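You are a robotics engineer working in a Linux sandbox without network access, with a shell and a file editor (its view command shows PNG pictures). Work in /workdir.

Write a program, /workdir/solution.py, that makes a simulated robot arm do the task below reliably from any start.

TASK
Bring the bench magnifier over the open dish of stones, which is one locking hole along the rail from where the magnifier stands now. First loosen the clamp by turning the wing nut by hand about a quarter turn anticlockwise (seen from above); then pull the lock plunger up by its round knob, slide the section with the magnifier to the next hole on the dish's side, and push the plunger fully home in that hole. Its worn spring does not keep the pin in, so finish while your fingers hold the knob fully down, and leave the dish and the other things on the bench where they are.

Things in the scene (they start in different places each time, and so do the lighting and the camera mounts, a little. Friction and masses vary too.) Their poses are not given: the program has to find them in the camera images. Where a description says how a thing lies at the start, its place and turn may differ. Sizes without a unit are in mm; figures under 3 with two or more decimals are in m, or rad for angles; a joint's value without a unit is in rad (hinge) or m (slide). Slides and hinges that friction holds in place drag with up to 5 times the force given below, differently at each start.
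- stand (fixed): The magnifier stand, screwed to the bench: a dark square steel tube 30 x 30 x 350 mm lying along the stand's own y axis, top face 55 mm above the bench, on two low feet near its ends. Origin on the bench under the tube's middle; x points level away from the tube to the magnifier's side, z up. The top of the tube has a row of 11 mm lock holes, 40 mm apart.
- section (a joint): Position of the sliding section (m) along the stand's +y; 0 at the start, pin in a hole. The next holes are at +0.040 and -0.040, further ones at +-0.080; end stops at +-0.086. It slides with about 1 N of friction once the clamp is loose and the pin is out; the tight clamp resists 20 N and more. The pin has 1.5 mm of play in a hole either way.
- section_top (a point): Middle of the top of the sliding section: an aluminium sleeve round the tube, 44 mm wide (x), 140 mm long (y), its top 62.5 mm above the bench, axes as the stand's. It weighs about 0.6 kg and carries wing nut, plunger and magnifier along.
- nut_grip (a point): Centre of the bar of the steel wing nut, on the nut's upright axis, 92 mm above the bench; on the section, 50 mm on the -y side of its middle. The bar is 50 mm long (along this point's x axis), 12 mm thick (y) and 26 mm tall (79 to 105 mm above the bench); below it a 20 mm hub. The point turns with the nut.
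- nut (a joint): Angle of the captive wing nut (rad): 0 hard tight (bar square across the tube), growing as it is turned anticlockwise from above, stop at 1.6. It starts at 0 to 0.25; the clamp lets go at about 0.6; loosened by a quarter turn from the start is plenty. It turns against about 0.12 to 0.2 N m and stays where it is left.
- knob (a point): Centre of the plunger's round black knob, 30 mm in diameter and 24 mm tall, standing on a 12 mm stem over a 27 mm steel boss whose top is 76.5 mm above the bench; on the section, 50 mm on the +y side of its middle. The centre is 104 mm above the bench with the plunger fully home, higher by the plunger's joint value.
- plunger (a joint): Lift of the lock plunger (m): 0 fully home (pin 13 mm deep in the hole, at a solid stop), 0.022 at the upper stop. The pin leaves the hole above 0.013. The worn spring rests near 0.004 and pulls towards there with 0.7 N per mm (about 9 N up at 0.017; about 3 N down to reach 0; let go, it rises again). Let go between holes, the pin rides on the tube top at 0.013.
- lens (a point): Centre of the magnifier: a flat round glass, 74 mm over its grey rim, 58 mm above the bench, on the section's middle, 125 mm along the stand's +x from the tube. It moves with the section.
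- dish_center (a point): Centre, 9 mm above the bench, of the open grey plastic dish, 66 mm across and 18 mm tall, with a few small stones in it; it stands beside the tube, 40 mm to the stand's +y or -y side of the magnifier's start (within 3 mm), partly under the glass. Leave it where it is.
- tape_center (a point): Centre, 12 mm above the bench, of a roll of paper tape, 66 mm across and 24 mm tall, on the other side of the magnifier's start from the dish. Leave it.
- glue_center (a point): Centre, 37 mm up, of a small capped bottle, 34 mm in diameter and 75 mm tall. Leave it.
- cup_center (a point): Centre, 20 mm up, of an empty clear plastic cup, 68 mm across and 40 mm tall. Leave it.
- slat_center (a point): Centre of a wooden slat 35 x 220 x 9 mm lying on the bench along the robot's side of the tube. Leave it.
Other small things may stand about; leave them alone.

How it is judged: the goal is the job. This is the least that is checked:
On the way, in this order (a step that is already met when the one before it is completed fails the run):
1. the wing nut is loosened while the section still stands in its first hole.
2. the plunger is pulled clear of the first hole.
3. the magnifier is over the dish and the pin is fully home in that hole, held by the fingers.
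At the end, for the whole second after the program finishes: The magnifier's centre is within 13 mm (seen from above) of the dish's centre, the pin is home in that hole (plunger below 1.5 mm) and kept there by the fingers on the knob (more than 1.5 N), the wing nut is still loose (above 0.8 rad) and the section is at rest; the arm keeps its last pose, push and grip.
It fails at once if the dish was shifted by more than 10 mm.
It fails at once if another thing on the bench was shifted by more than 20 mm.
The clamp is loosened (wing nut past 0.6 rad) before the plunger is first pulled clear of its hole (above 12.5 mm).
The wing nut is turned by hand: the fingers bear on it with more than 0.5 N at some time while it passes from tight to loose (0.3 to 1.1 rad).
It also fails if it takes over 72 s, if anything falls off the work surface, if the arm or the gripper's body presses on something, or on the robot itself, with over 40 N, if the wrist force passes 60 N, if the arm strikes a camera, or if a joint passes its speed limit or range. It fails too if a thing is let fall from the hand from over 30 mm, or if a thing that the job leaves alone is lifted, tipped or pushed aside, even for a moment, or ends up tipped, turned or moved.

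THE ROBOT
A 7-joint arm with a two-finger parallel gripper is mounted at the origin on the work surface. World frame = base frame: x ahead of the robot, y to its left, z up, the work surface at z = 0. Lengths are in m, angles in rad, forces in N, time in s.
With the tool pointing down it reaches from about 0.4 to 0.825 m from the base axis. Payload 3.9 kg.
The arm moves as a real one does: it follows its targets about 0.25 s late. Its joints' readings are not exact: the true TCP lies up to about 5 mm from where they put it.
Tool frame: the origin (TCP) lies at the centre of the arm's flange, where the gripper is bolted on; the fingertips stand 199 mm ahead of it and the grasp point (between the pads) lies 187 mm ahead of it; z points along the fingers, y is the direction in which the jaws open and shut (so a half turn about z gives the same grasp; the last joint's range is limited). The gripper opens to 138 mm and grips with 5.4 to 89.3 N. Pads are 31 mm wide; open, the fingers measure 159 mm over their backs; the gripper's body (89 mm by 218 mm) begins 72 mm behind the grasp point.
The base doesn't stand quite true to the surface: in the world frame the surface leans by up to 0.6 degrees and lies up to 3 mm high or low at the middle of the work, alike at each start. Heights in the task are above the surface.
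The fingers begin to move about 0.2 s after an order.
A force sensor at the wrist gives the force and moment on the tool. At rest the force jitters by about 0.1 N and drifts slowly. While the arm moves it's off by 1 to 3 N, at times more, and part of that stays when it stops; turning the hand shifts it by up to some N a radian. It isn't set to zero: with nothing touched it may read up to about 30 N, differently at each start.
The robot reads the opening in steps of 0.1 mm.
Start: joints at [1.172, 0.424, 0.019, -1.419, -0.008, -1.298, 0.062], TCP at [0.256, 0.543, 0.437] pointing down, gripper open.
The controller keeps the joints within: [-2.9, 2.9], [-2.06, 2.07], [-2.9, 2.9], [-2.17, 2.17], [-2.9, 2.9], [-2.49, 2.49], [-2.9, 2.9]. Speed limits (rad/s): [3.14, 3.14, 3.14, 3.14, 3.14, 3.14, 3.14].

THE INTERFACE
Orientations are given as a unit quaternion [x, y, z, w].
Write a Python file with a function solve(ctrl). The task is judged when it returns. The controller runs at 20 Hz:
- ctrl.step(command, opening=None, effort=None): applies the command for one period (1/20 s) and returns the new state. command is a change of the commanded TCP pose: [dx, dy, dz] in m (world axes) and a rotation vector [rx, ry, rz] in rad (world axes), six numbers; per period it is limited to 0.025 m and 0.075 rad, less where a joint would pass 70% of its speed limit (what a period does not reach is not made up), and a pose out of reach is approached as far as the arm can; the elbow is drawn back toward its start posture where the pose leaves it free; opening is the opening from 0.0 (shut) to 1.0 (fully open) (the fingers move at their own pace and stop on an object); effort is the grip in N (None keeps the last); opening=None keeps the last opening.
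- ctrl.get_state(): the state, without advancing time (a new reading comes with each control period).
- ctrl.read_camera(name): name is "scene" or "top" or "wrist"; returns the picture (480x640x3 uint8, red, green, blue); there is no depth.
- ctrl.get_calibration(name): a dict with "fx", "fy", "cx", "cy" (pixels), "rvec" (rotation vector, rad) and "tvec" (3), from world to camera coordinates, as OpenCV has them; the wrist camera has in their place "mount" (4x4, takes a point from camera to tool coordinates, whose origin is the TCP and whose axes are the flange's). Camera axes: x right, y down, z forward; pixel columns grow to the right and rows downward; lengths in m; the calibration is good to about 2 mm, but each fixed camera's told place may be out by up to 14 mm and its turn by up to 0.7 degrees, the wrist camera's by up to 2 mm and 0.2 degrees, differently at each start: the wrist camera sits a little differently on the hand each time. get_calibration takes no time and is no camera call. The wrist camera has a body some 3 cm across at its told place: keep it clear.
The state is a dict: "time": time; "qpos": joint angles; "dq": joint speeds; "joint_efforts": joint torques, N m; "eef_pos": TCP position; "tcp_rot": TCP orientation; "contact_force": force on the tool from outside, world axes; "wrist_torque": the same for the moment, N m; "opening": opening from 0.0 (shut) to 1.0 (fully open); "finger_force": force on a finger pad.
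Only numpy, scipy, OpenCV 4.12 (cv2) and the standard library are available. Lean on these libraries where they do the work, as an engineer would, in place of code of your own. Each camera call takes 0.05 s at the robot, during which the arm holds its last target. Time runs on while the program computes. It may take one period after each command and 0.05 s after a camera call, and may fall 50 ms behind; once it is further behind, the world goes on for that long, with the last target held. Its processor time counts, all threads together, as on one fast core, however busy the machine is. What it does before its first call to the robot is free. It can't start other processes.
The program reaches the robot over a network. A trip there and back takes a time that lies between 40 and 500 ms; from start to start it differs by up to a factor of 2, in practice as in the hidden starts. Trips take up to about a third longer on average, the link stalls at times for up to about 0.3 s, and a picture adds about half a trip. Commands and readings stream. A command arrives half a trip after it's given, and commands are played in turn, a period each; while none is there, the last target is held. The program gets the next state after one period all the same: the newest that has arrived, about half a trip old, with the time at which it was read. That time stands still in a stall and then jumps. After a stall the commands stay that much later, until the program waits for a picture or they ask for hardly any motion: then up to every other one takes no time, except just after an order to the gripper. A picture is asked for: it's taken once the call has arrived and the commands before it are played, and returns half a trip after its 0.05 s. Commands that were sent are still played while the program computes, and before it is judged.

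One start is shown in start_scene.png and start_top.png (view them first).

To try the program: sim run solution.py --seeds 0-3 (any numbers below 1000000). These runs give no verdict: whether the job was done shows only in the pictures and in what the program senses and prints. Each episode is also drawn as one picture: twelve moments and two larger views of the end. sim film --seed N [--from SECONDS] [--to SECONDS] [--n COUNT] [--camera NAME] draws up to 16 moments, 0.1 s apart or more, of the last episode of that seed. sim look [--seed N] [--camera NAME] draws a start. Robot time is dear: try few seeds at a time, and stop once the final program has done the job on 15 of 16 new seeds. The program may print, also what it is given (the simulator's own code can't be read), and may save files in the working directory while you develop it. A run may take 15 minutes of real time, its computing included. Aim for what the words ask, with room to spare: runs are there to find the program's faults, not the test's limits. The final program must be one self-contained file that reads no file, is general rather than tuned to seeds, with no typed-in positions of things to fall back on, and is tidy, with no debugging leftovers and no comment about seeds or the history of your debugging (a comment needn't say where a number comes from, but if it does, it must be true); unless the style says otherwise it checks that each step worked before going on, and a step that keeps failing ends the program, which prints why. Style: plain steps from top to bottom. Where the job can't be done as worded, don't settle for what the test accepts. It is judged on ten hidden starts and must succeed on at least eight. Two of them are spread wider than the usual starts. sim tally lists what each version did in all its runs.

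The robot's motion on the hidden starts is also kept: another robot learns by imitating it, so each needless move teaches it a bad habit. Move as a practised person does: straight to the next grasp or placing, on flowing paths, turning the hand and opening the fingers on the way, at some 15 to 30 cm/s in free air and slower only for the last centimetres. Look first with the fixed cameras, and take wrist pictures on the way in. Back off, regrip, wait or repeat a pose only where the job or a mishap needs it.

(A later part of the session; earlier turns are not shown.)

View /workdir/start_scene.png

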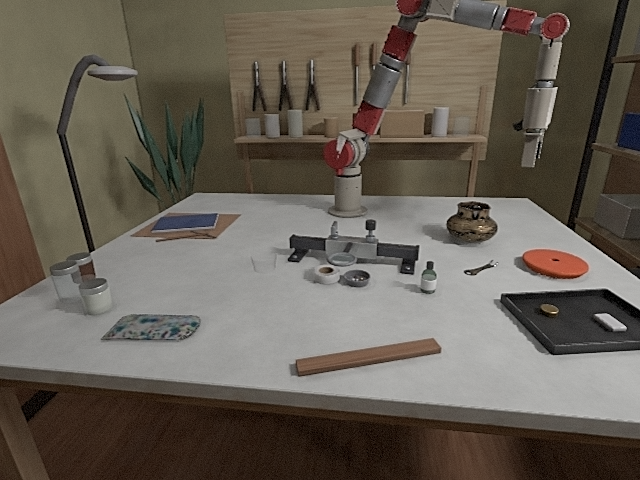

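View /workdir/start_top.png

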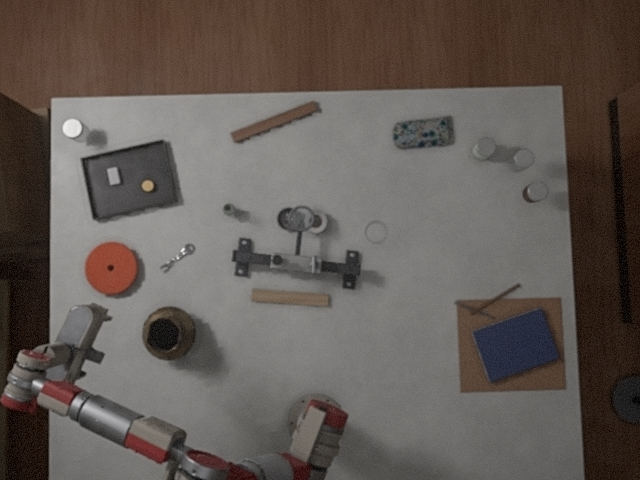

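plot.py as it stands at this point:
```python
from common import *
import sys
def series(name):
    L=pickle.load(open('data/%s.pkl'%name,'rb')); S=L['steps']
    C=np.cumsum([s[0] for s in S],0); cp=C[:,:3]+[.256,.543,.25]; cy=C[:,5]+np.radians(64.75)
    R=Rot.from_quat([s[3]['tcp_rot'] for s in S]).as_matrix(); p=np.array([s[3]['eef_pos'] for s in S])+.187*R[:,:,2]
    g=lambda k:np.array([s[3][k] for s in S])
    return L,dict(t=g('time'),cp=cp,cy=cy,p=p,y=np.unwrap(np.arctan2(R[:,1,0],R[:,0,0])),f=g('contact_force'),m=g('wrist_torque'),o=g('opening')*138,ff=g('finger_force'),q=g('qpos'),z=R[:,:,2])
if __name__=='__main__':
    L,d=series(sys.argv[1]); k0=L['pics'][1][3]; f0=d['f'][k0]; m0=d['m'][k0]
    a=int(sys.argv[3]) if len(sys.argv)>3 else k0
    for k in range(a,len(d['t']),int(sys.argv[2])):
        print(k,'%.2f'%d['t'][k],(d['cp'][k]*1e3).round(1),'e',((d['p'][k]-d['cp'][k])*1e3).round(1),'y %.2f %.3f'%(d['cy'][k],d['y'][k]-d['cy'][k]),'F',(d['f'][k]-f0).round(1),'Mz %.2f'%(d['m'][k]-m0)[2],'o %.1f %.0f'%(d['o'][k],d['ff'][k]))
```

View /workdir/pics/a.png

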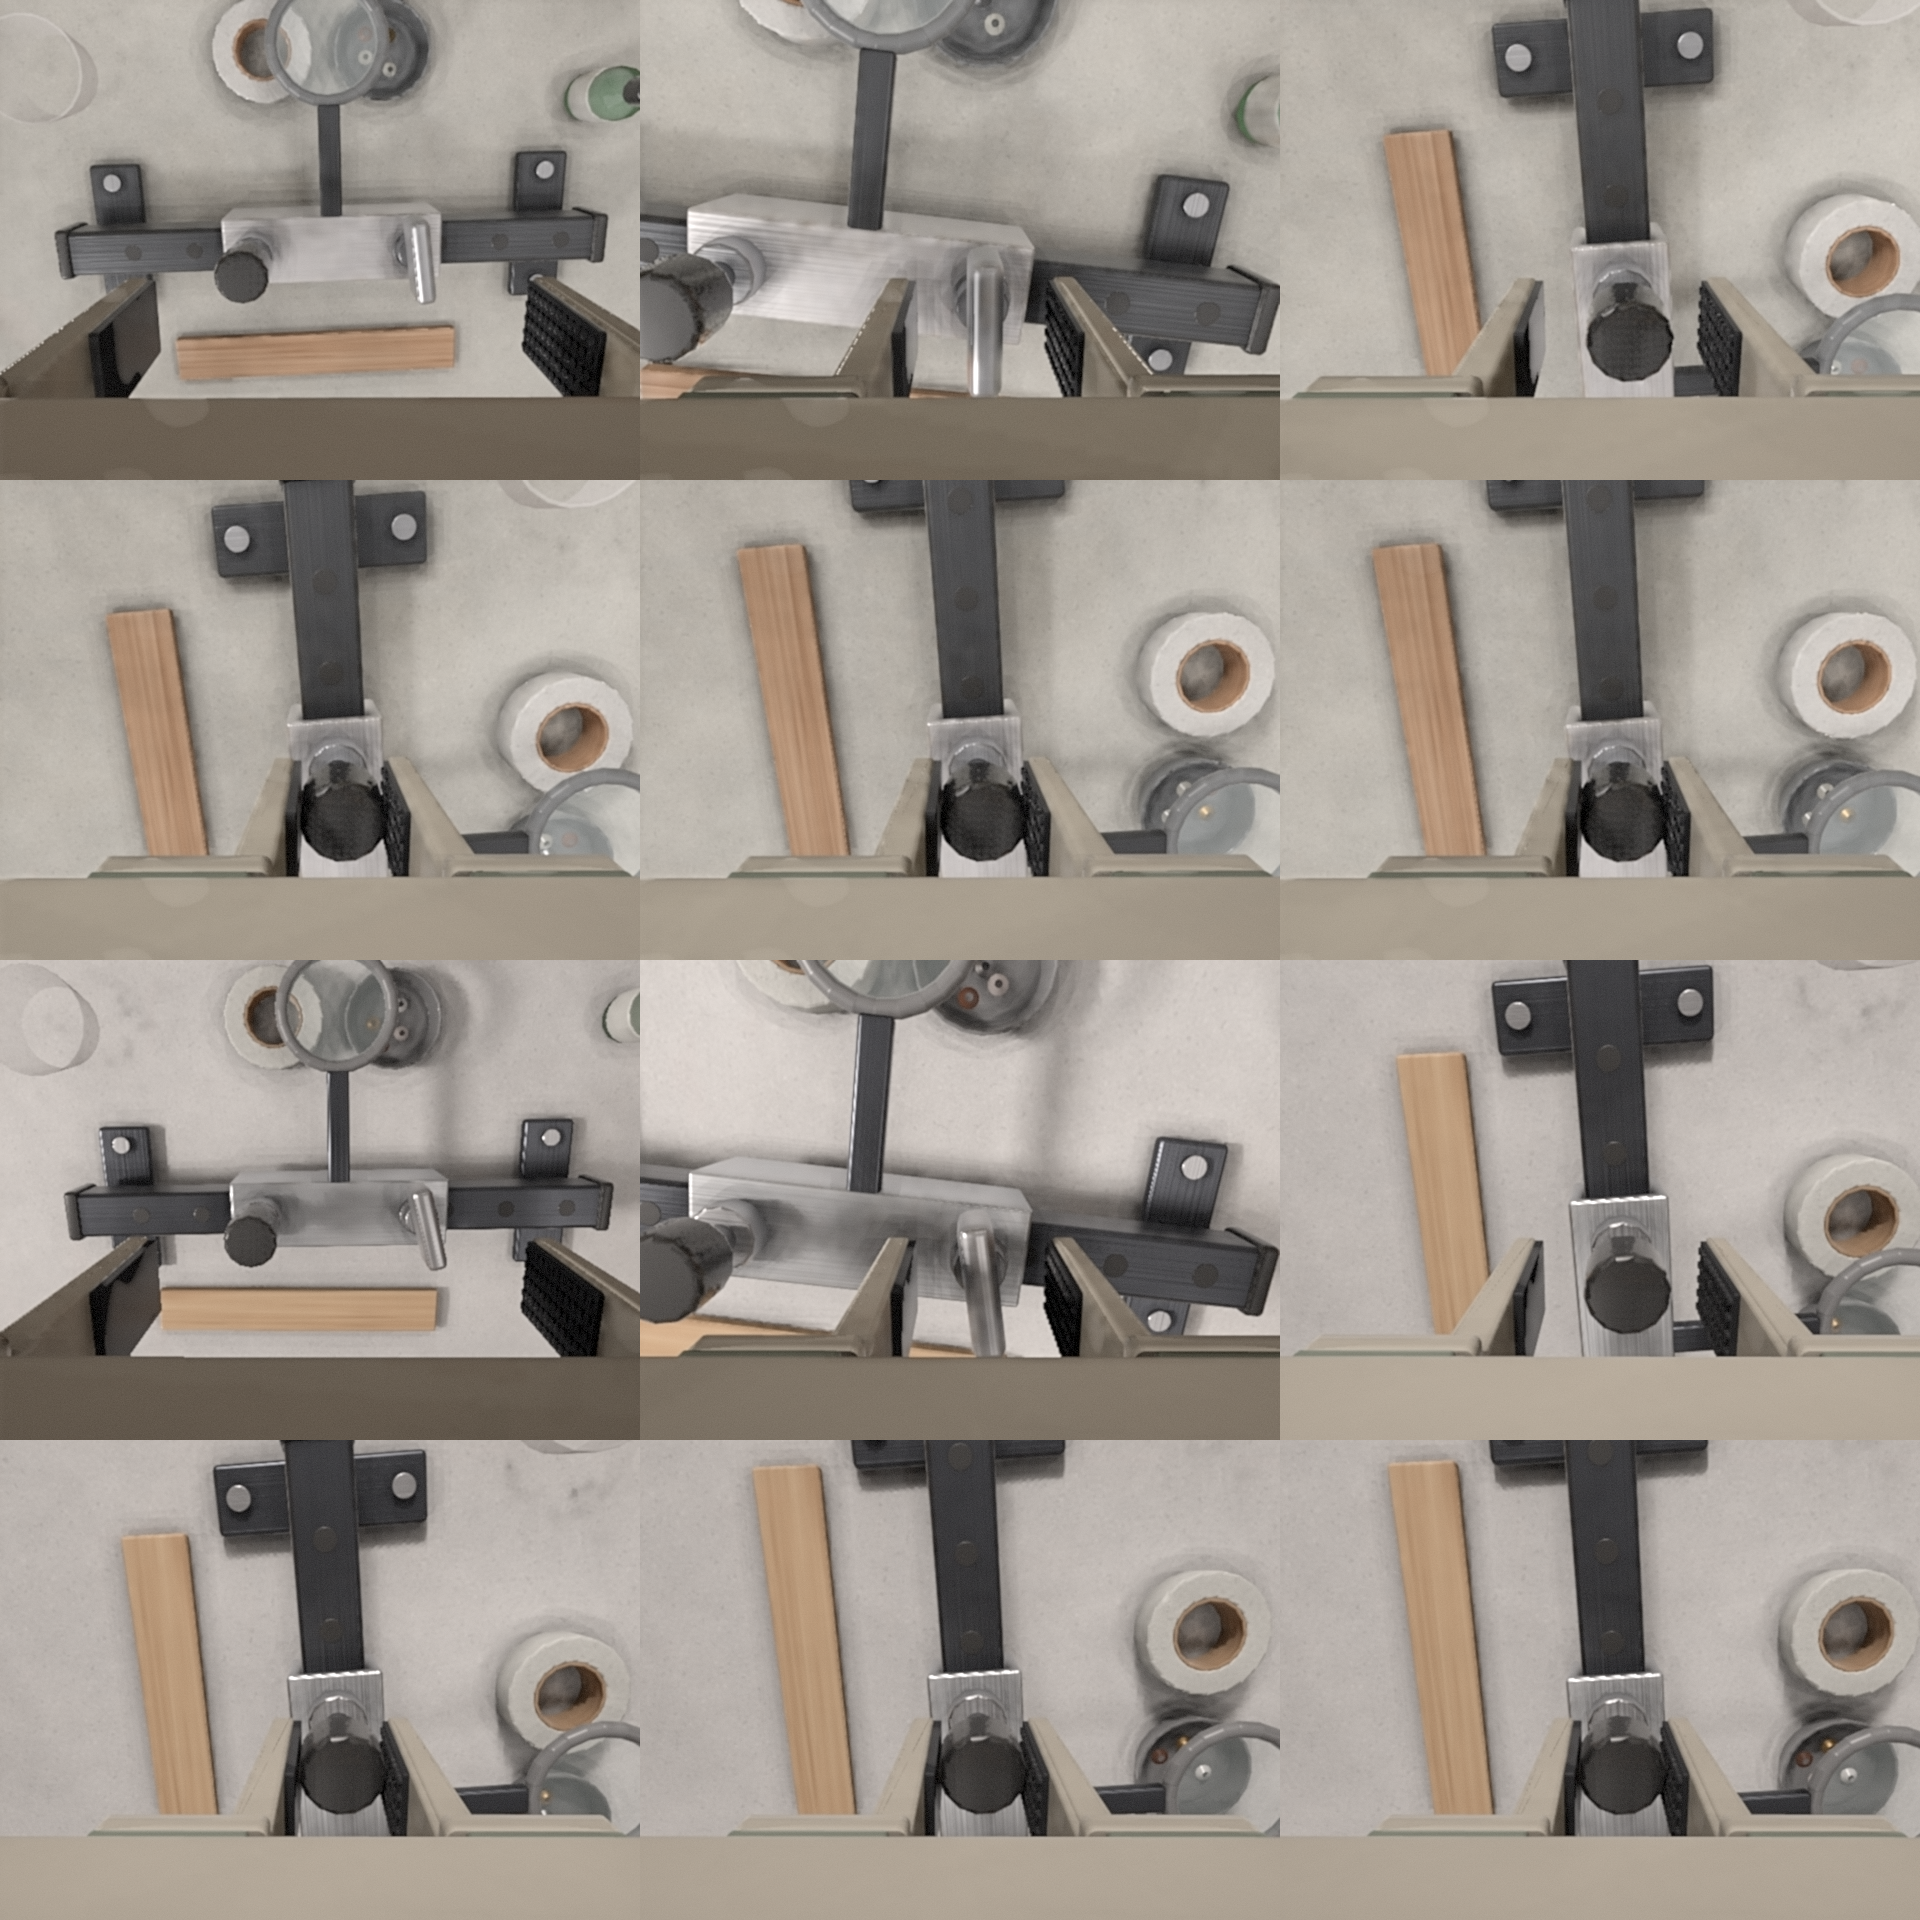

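```bash
cd /workdir; python3 - <<'E'
from plot import *
for n in ('r16913745','r16908306'):
    L,d=series(n); tau=np.array([s[3]['joint_efforts'] for s in L['steps']]); f0=d['f'][70]
    for k in list(range(110,235,6))+list(range(265,430,8)):
        print(k,(d['q'][k]*1e3).round(1),tau[k].round(1),(d['z'][k][:2]*1e3).round(1),(d['f'][k]-f0).round(0))
    print()
E
```

```text
110 [   66.3   514.7  -135.6 -1703.6    82.9  -929.6   160.4] [ -2.1 -19.7   1.3   4.7  -1.5   0.7   0.1] [-0.8 -0.1] [-0. -0.  1.]
116 [   52.8   517.   -123.8 -1709.7    76.7  -919.5   166.2] [ -2.2 -20.7   1.2   4.5  -1.6   0.6   0.2] [ 0.1 -0.1] [0. 0. 0.]
122 [   46.3   517.   -114.7 -1711.8    71.1  -918.2   171.2] [ -2.2 -26.7   1.4   4.4  -1.4   0.7   0.2] [-1.4 -0.1] [0. 1. 0.]
128 [   36.3   515.7  -100.1 -1714.7    61.8  -917.3   179.3] [ -2.2 -42.9   1.2   4.4  -1.5   0.6   0.1] [-3.  -0.1] [0. 0. 0.]
134 [   33.5   512.2   -96.1 -1714.7    59.3  -917.3   181.5] [ -2.4 -42.9   1.4   3.   -1.4   0.8   0.1] [ 0.2 -0. ] [0. 1. 0.]
140 [   28.1   510.6   -90.1 -1716.8    55.3  -915.5   183.5] [ -2.  -42.7   1.6   4.3  -1.4   0.3   0.2] [ 1.2 -0.2] [ 0. -0.  1.]
146 [   23.7   509.5   -83.9 -1717.8    51.5  -915.4   185.9] [ -2.  -42.6   1.6   4.3  -1.4  -0.1   0.1] [ 1.  -0.1] [ 0. -0.  1.]
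152 [   20.2   508.6   -78.8 -1718.8    48.1  -915.2   188.9] [ -2.  -42.7   1.7   4.3  -1.3  -0.3   0.3] [ 0.9 -0.3] [ 0. -0.  0.]
158 [   16.5   507.6   -73.5 -1719.8    44.7  -914.9   192.3] [ -2.  -42.8   1.7   4.3  -1.2  -0.6   0.5] [ 0.9 -0.3] [ 0. -0.  0.]
164 [   12.2   506.5   -67.6 -1720.9    41.4  -914.6   195. ] [ -2.  -42.7   1.8   4.3  -1.2  -0.7  -0. ] [ 0.9 -0.1] [ 0. -0.  1.]
170 [   -1.7   503.2   -48.8 -1724.5    30.4  -913.7   148.1] [ -2.  -42.7   1.9   4.3  -1.5  -0.6  -0.3] [1.  0.5] [-0.  0.  1.]
176 [  -38.4   495.2     2.  -1733.8    -1.   -912.6   -35.7] [ -1.6 -43.6   2.3   3.8  -1.4   0.   -0.3] [0.1 0.2] [ 2. -1. -2.]
182 [  -92.6   484.7    76.1 -1748.    -45.3  -910.4  -335.2] [ -1.2 -43.6   3.    3.9  -1.3  -0.   -0.3] [ 0.2 -0.3] [ 2.  1. -2.]
188 [ -144.9   476.3   146.9 -1761.4   -85.8  -909.1  -659.5] [ -1.1 -43.7   3.4   3.7  -1.3  -0.2  -0.4] [ 1.  -0.6] [ 2. -1. -3.]
194 [ -176.2   472.1   188.8 -1769.3  -109.2  -908.4  -910.1] [ -1.2 -44.1   3.4   3.5  -1.3  -0.4  -0.3] [ 1.9 -0.6] [ 4. -0. -3.]
200 [ -179.9   471.6   193.7 -1770.2  -112.1  -908.1 -1014.5] [  3.4 -43.8  -0.5   4.   -0.6  -0.7  -0.4] [ 2.3 -0.8] [ 3.  0. -5.]
206 [ -166.5   471.8   176.7 -1769.7  -105.   -904.3 -1048.2] [  3.5 -38.6  -3.2   8.8   0.5  -1.5  -0.3] [ 4.8 -2.6] [ 7. -1. -7.]
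212 [ -152.5   472.    157.7 -1769.1   -95.1  -899.8 -1059.7] [  3.7 -33.8  -3.2  13.1   0.7  -2.4  -0.3] [ 7.9 -3.1] [ 11.  -2. -10.]
218 [ -138.5   472.8   138.5 -1767.3   -84.2  -897.1 -1069.9] [  4.2 -28.8  -3.3  14.1   0.7  -2.9  -0.3] [ 9.9 -3. ] [ 14.  -3. -20.]
224 [ -126.4   470.5   124.1 -1765.6   -74.1  -906.8 -1079.9] [  2.  -25.5  -3.   15.1   0.1  -0.8  -0.2] [ 3.1 -2.2] [-0.  2.  1.]
230 [ -104.5   476.1   106.4 -1756.9   -61.8  -909.2 -1091.6] [  2.3 -18.3  -3.7  16.6   0.3   0.3  -0.1] [ 2.6 -0.1] [-2.  2.  1.]
265 [   74.6   529.6    69.6 -1629.5   -42.5  -984.   -953.2] [  2.  -20.5  -4.4  17.5   0.2  -0.6  -0. ] [ 0.1 -0.3] [-2.  2.  1.]
273 [   84.2   531.4    56.1 -1626.8   -34.1  -984.3  -960.6] [  1.9 -20.5  -4.6  17.5   0.2  -0.6  -0.1] [0.  0.1] [-2.  2.  1.]
281 [   86.9   532.3    49.3 -1623.8   -30.6  -981.9  -968.1] [  2.2 -19.5  -4.5  14.7   0.4  -1.7   0.2] [4.3 0.2] [ 2.  2. -0.]
289 [   91.9   533.3    42.1 -1623.4   -26.2  -980.7  -969.9] [  2.2 -20.   -4.7  15.1   0.6  -2.7  -0.1] [4.8 0.2] [5. 2. 0.]
297 [   96.1   534.4    35.9 -1621.9   -22.3  -981.1  -973.2] [  2.3 -20.2  -4.7  14.3   0.5  -2.7  -0.1] [4.6 0.3] [ 4.  2. -0.]
305 [   99.7   535.     30.7 -1620.8   -19.1  -981.5  -975.9] [  2.3 -21.2  -4.9  14.5   0.5  -2.8  -0.1] [4.6 0.3] [ 4.  2. -0.]
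313 [  102.2   535.2    26.9 -1613.1   -16.4  -993.5  -978.2] [  2.2 -42.   -5.   14.4   0.5  -3.4  -0. ] [ 0.1 -0. ] [ 6.  2. -2.]
321 [  104.3   533.5    23.7 -1605.7   -14.1 -1005.5  -980.2] [  2.2 -47.6  -5.2  14.7   0.4  -3.9  -0.1] [-2.9 -0.2] [ 6.  2. -5.]
329 [  106.7   533.4    20.1 -1604.5   -11.8 -1006.7  -982.1] [  2.2 -47.   -5.3  14.7   0.5  -4.   -0.1] [-2.9 -0.1] [ 6.  2. -6.]
337 [  108.8   533.4    17.1 -1604.    -10.  -1006.8  -983.6] [  2.2 -46.   -5.3  14.8   0.4  -3.9  -0.1] [-2.6 -0.1] [ 6.  2. -6.]
345 [  111.5   533.5    13.  -1603.3    -7.5 -1007.   -985.6] [  2.2 -44.6  -5.4  15.    0.5  -3.9  -0. ] [-2.1 -0. ] [ 6.  2. -6.]
353 [  111.9   533.5    11.8 -1603.2    -6.1 -1006.8  -988.3] [ -2.3 -49.7  -5.7  11.4   0.3  -3.5  -0.2] [-1.9  0.6] [ 7.  3. -6.]
361 [   95.1   521.2     4.8 -1618.6    -0.4 -1002.  -1015. ] [ -2.7 -48.7  -6.2   3.3   0.1  -1.5  -0.1] [-0.4  2. ] [ 7.  4. -7.]
369 [   74.3   511.1    -1.8 -1636.5     3.3  -994.9 -1043.5] [ -2.7 -48.1  -6.3   3.5   0.   -1.4  -0.1] [-1.1  1.8] [ 6.  3. -7.]
377 [   73.    510.3    -3.2 -1638.      4.4  -994.  -1046.9] [ -2.6 -48.1  -6.6   3.4  -0.   -1.4  -0.1] [-0.8  2.1] [ 6.  4. -7.]
385 [   73.    510.3    -4.1 -1638.1     5.1  -994.1 -1047.8] [ -1.6 -47.7  -6.7   3.6   0.1  -1.4  -0.1] [-1.   2.2] [ 6.  4. -7.]
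393 [   73.    510.3    -4.9 -1638.1     5.7  -994.2 -1048.7] [ -0.9 -47.4  -6.7   3.8   0.1  -1.4  -0.1] [-1.1  2.3] [ 6.  4. -7.]
401 [   73.    510.3    -5.7 -1638.1     6.3  -994.3 -1049.8] [ -0.2 -45.8  -6.7   3.5  -0.   -1.2  -0.1] [-1.2  2.4] [ 6.  4. -7.]
409 [   73.1   510.2    -6.1 -1641.5     6.9  -988.5 -1050.4] [  0.5 -32.9  -6.8   3.7  -0.1  -0.9  -0.2] [1.2 2.9] [ 5.  4. -6.]
417 [   73.6   509.5    -7.4 -1649.6     7.9  -975.  -1052.1] [-0.3 -9.2 -7.2 -1.8 -0.3  0.8 -0.2] [7.3 3.4] [-1.  8. 24.]
425 [   74.6   509.9    -8.6 -1649.9     8.3  -974.1 -1052.3] [-0.9 -5.4 -6.8 -3.3 -0.2  1.5 -0.1] [7.5 3.2] [-3.  8. 32.]

110 [  -77.7   348.3  -310.9 -1985.8   142.2  -828.5  -395.8] [ -2.2 -12.9   1.2   3.7   0.2   0.6  -0.1] [-0.5  0.2] [-0.  0. -0.]
116 [  -87.    362.1  -303.2 -1997.1   147.6  -803.   -401. ] [ -2.2 -12.9   1.3   3.5   0.3   0.7  -0.1] [ 0. -0.] [-1. -0. -0.]
122 [  -89.9   363.   -300.2 -1998.7   147.6  -800.   -401.1] [ -2.2 -12.8   1.2   3.4  -0.1   0.6  -0. ] [0.5 0.4] [-0.  0.  0.]
128 [  -94.4   363.   -294.4 -1999.9   144.3  -799.3  -397.6] [ -2.2 -19.4   1.2   3.4  -1.5   0.7   0.1] [-0.9  0.4] [-1.  0.  0.]
134 [  -95.1   363.   -293.6 -2000.1   143.5  -799.2  -397.1] [ -2.2 -23.5   1.2   3.4  -1.4   0.6   0.2] [-1.2  0.2] [-1.  0.  0.]
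140 [  -92.2   363.1  -292.2 -2000.4   136.1  -799.8  -404.5] [ -2.1 -28.4   1.3   3.1  -0.1   0.9   0.8] [-4.5 -3.7] [-1. -1. -2.]
146 [  -97.2   362.1  -289.2 -2000.8   139.2  -799.8  -396.8] [ -2.2 -32.8   1.3   3.4   0.7   0.6   0.7] [-2.8 -0.6] [-1. -1.  0.]
152 [  -99.7   360.9  -286.9 -2001.9   139.5  -798.4  -394.3] [ -2.3 -34.5   1.1   4.    0.6   0.6   0.8] [-1.2  0.1] [-1. -1. -2.]
158 [ -101.7   360.3  -285.1 -2002.3   139.5  -798.2  -392.8] [ -2.  -35.8   1.1   4.6   0.    0.5   0.8] [-0.7  0.7] [-1. -1. -5.]
164 [ -104.3   359.5  -282.2 -2002.7   138.4  -798.1  -391.6] [ -2.  -37.3   1.1   5.3  -0.7   0.3   0.6] [-0.5  1.1] [-1. -2. -8.]
170 [ -119.    355.6  -266.9 -2005.1   134.3  -798.1  -425.3] [ -2.  -38.    1.1   5.6  -1.7   0.7  -0.3] [0.4 4.2] [ 0. -1. -9.]
176 [ -146.5   347.9  -233.  -2011.1   116.3  -795.4  -552.7] [ -2.1 -38.2   1.3   5.6  -1.8   0.6  -0.2] [0.7 4.1] [-0.  0. -9.]
182 [ -201.5   333.9  -166.  -2023.     82.4  -790.3  -820.7] [ -2.  -38.3   1.5   5.9  -1.9   0.7  -0.3] [1.9 3.9] [  0.  -0. -11.]
188 [ -264.5   319.4   -89.4 -2036.3    46.   -785.5 -1141.8] [ -2.1 -38.2   1.9   5.9  -1.9   0.6  -0.3] [3.5 3.5] [  2.   0. -12.]
194 [ -315.3   308.9   -27.9 -2047.1    18.3  -781.8 -1430.7] [ -2.  -38.2   2.    5.8  -1.9   0.7  -0.2] [5.2 2.8] [  1.  -1. -11.]
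200 [ -333.8   305.5    -5.4 -2050.9     8.5  -780.5 -1565.3] [ -1.9 -38.4   2.1   5.8  -1.8   0.5  -0.3] [5.9 2.5] [  2.  -0. -11.]
206 [ -333.    305.3    -3.  -2051.3     2.7  -780.8 -1629.7] [  3.4 -38.9  -3.5   7.5  -1.2  -1.8  -0.3] [ 4.3 -0.5] [  3.  -4. -17.]
212 [ -322.1   305.7   -10.3 -2051.2     3.   -780.4 -1639.9] [  2.9 -36.3  -4.7   9.9   0.1  -2.4  -0.3] [ 3.7 -2.3] [  6.  -4. -23.]
218 [ -314.1   306.    -19.3 -2051.1     6.5  -778.7 -1644.3] [  3.2 -32.6  -5.   11.8   0.2  -2.5  -0.3] [ 5.2 -3.1] [ 10.  -6. -29.]
224 [ -308.    306.3   -26.5 -2051.      9.7  -777.2 -1647.5] [  3.3 -29.7  -5.2  13.4   0.1  -2.6  -0.3] [ 6.4 -3.5] [ 12.  -7. -34.]
230 [ -294.6   303.4   -35.2 -2048.1    14.3  -787.6 -1654. ] [  2.  -13.4  -4.8  15.4   0.1   0.4  -0.1] [ 2.6 -1.2] [ 1.  0. -0.]
265 [  -70.    272.8   -34.5 -2054.6    11.2  -814.9 -1419.1] [  2.  -29.3  -4.3   4.4   0.3  -0.4  -0. ] [-0.6 -1.1] [ 1.  0. -0.]
273 [  -58.6   272.8   -49.3 -2054.6    18.4  -814.9 -1424.7] [  2.1 -13.2  -4.2  12.3   0.3   0.   -0.1] [-0.3  0.2] [ 0.  1. -0.]
281 [  -54.9   275.2   -54.2 -2052.9    20.2  -809.9 -1425.1] [  2.2 -11.   -4.2  15.    0.3  -1.2  -0.2] [ 4.1 -0.5] [ 1.  0. -1.]
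289 [  -50.3   277.    -59.9 -2050.2    22.5  -812.9 -1428.4] [  2.3 -11.2  -4.3  14.4   0.3  -1.7  -0.2] [ 2.1 -0.2] [ 2. -0. -1.]
297 [  -45.4   277.9   -65.8 -2048.9    24.9  -813.7 -1431.1] [  2.2 -11.1  -4.4  13.5   0.4  -2.2  -0.3] [ 1.8 -0.2] [ 4. -0. -1.]
305 [  -42.    278.6   -69.9 -2048.2    26.5  -813.9 -1432.8] [  2.3 -11.   -4.5  12.9   0.4  -2.6  -0.2] [ 1.8 -0.2] [ 5. -1. -1.]
313 [  -37.5   278.8   -75.  -2042.4    27.6  -823.5 -1434. ] [  2.3 -31.4  -4.6  12.6   0.3  -3.2  -0.3] [-2.1 -0.1] [ 6. -1. -2.]
321 [  -34.1   269.8   -79.  -2032.3    27.8  -844.5 -1434. ] [  2.2 -32.6  -4.8  13.2   0.2  -3.8  -0.2] [-4.   0.2] [ 7. -1. -7.]
329 [  -31.5   268.9   -81.8 -2030.7    28.4  -847.2 -1434.7] [  2.2 -32.7  -5.   13.4   0.3  -3.9  -0.2] [-4.1  0. ] [ 7. -1. -7.]
337 [  -29.2   269.    -84.6 -2030.2    29.4  -847.4 -1435.7] [  2.3 -31.8  -5.   13.4   0.3  -3.9  -0.2] [-3.8  0. ] [ 7. -1. -7.]
345 [  -25.7   269.    -88.8 -2029.6    31.   -847.5 -1437.2] [  2.3 -30.2  -4.9  13.6   0.3  -3.9  -0.3] [-3.3 -0. ] [ 7. -1. -8.]
353 [  -25.3   269.    -89.9 -2029.4    32.1  -847.5 -1440. ] [ -2.3 -29.4  -5.4  13.6   0.1  -3.8  -0.4] [-3.   0.5] [ 7. -0. -8.]
361 [  -50.8   269.    -98.3 -2027.6    38.7  -848.5 -1482.3] [ -3.7 -22.7  -7.   13.9  -0.5  -3.7  -0.5] [-1.4  3.2] [ 8.  3. -8.]
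369 [  -87.    269.1  -108.6 -2024.4    42.4  -849.7 -1530.3] [ -3.3 -16.2  -6.7  14.4  -0.4  -3.6  -0.5] [0.9 2.9] [  7.   2. -10.]
377 [  -91.2   269.1  -109.5 -2024.     43.1  -849.9 -1536.1] [ -3.6 -15.9  -6.9  14.3  -0.5  -3.6  -0.5] [1.3 3.1] [ 8.  2. -9.]
385 [  -91.3   269.1  -109.5 -2024.     43.1  -849.9 -1536.3] [ -3.6 -15.9  -7.   14.4  -0.5  -3.6  -0.4] [1.3 3.1] [ 8.  2. -9.]
393 [  -91.3   269.1  -109.5 -2024.     43.1  -849.9 -1536.4] [ -3.6 -15.8  -6.9  14.4  -0.6  -3.6  -0.5] [1.3 3.1] [ 8.  2. -9.]
401 [  -91.3   269.1  -109.5 -2024.     43.1  -849.9 -1536.3] [ -3.7 -14.9  -7.   14.2  -0.5  -3.4  -0.5] [1.3 3.1] [ 8.  2. -9.]
409 [  -92.1   276.5  -109.7 -2024.8    44.7  -845.3 -1538.3] [ -3.5 -12.8  -6.5   3.9  -0.6   0.1  -0.4] [-2.2  4.1] [ 2.  3. -6.]
417 [  -94.4   281.3  -109.8 -2026.4    46.4  -840.3 -1542.2] [-6.   5.3 -6.5 -4.3 -0.6  4.6 -0.4] [-3.3  4.9] [-8. 11. 52.]
425 [  -94.6   280.3  -109.8 -2028.5    46.9  -836.8 -1543. ] [-6.   5.5 -6.4 -4.  -0.6  5.2 -0.4] [-0.9  4.8] [-8. 11. 53.]
```

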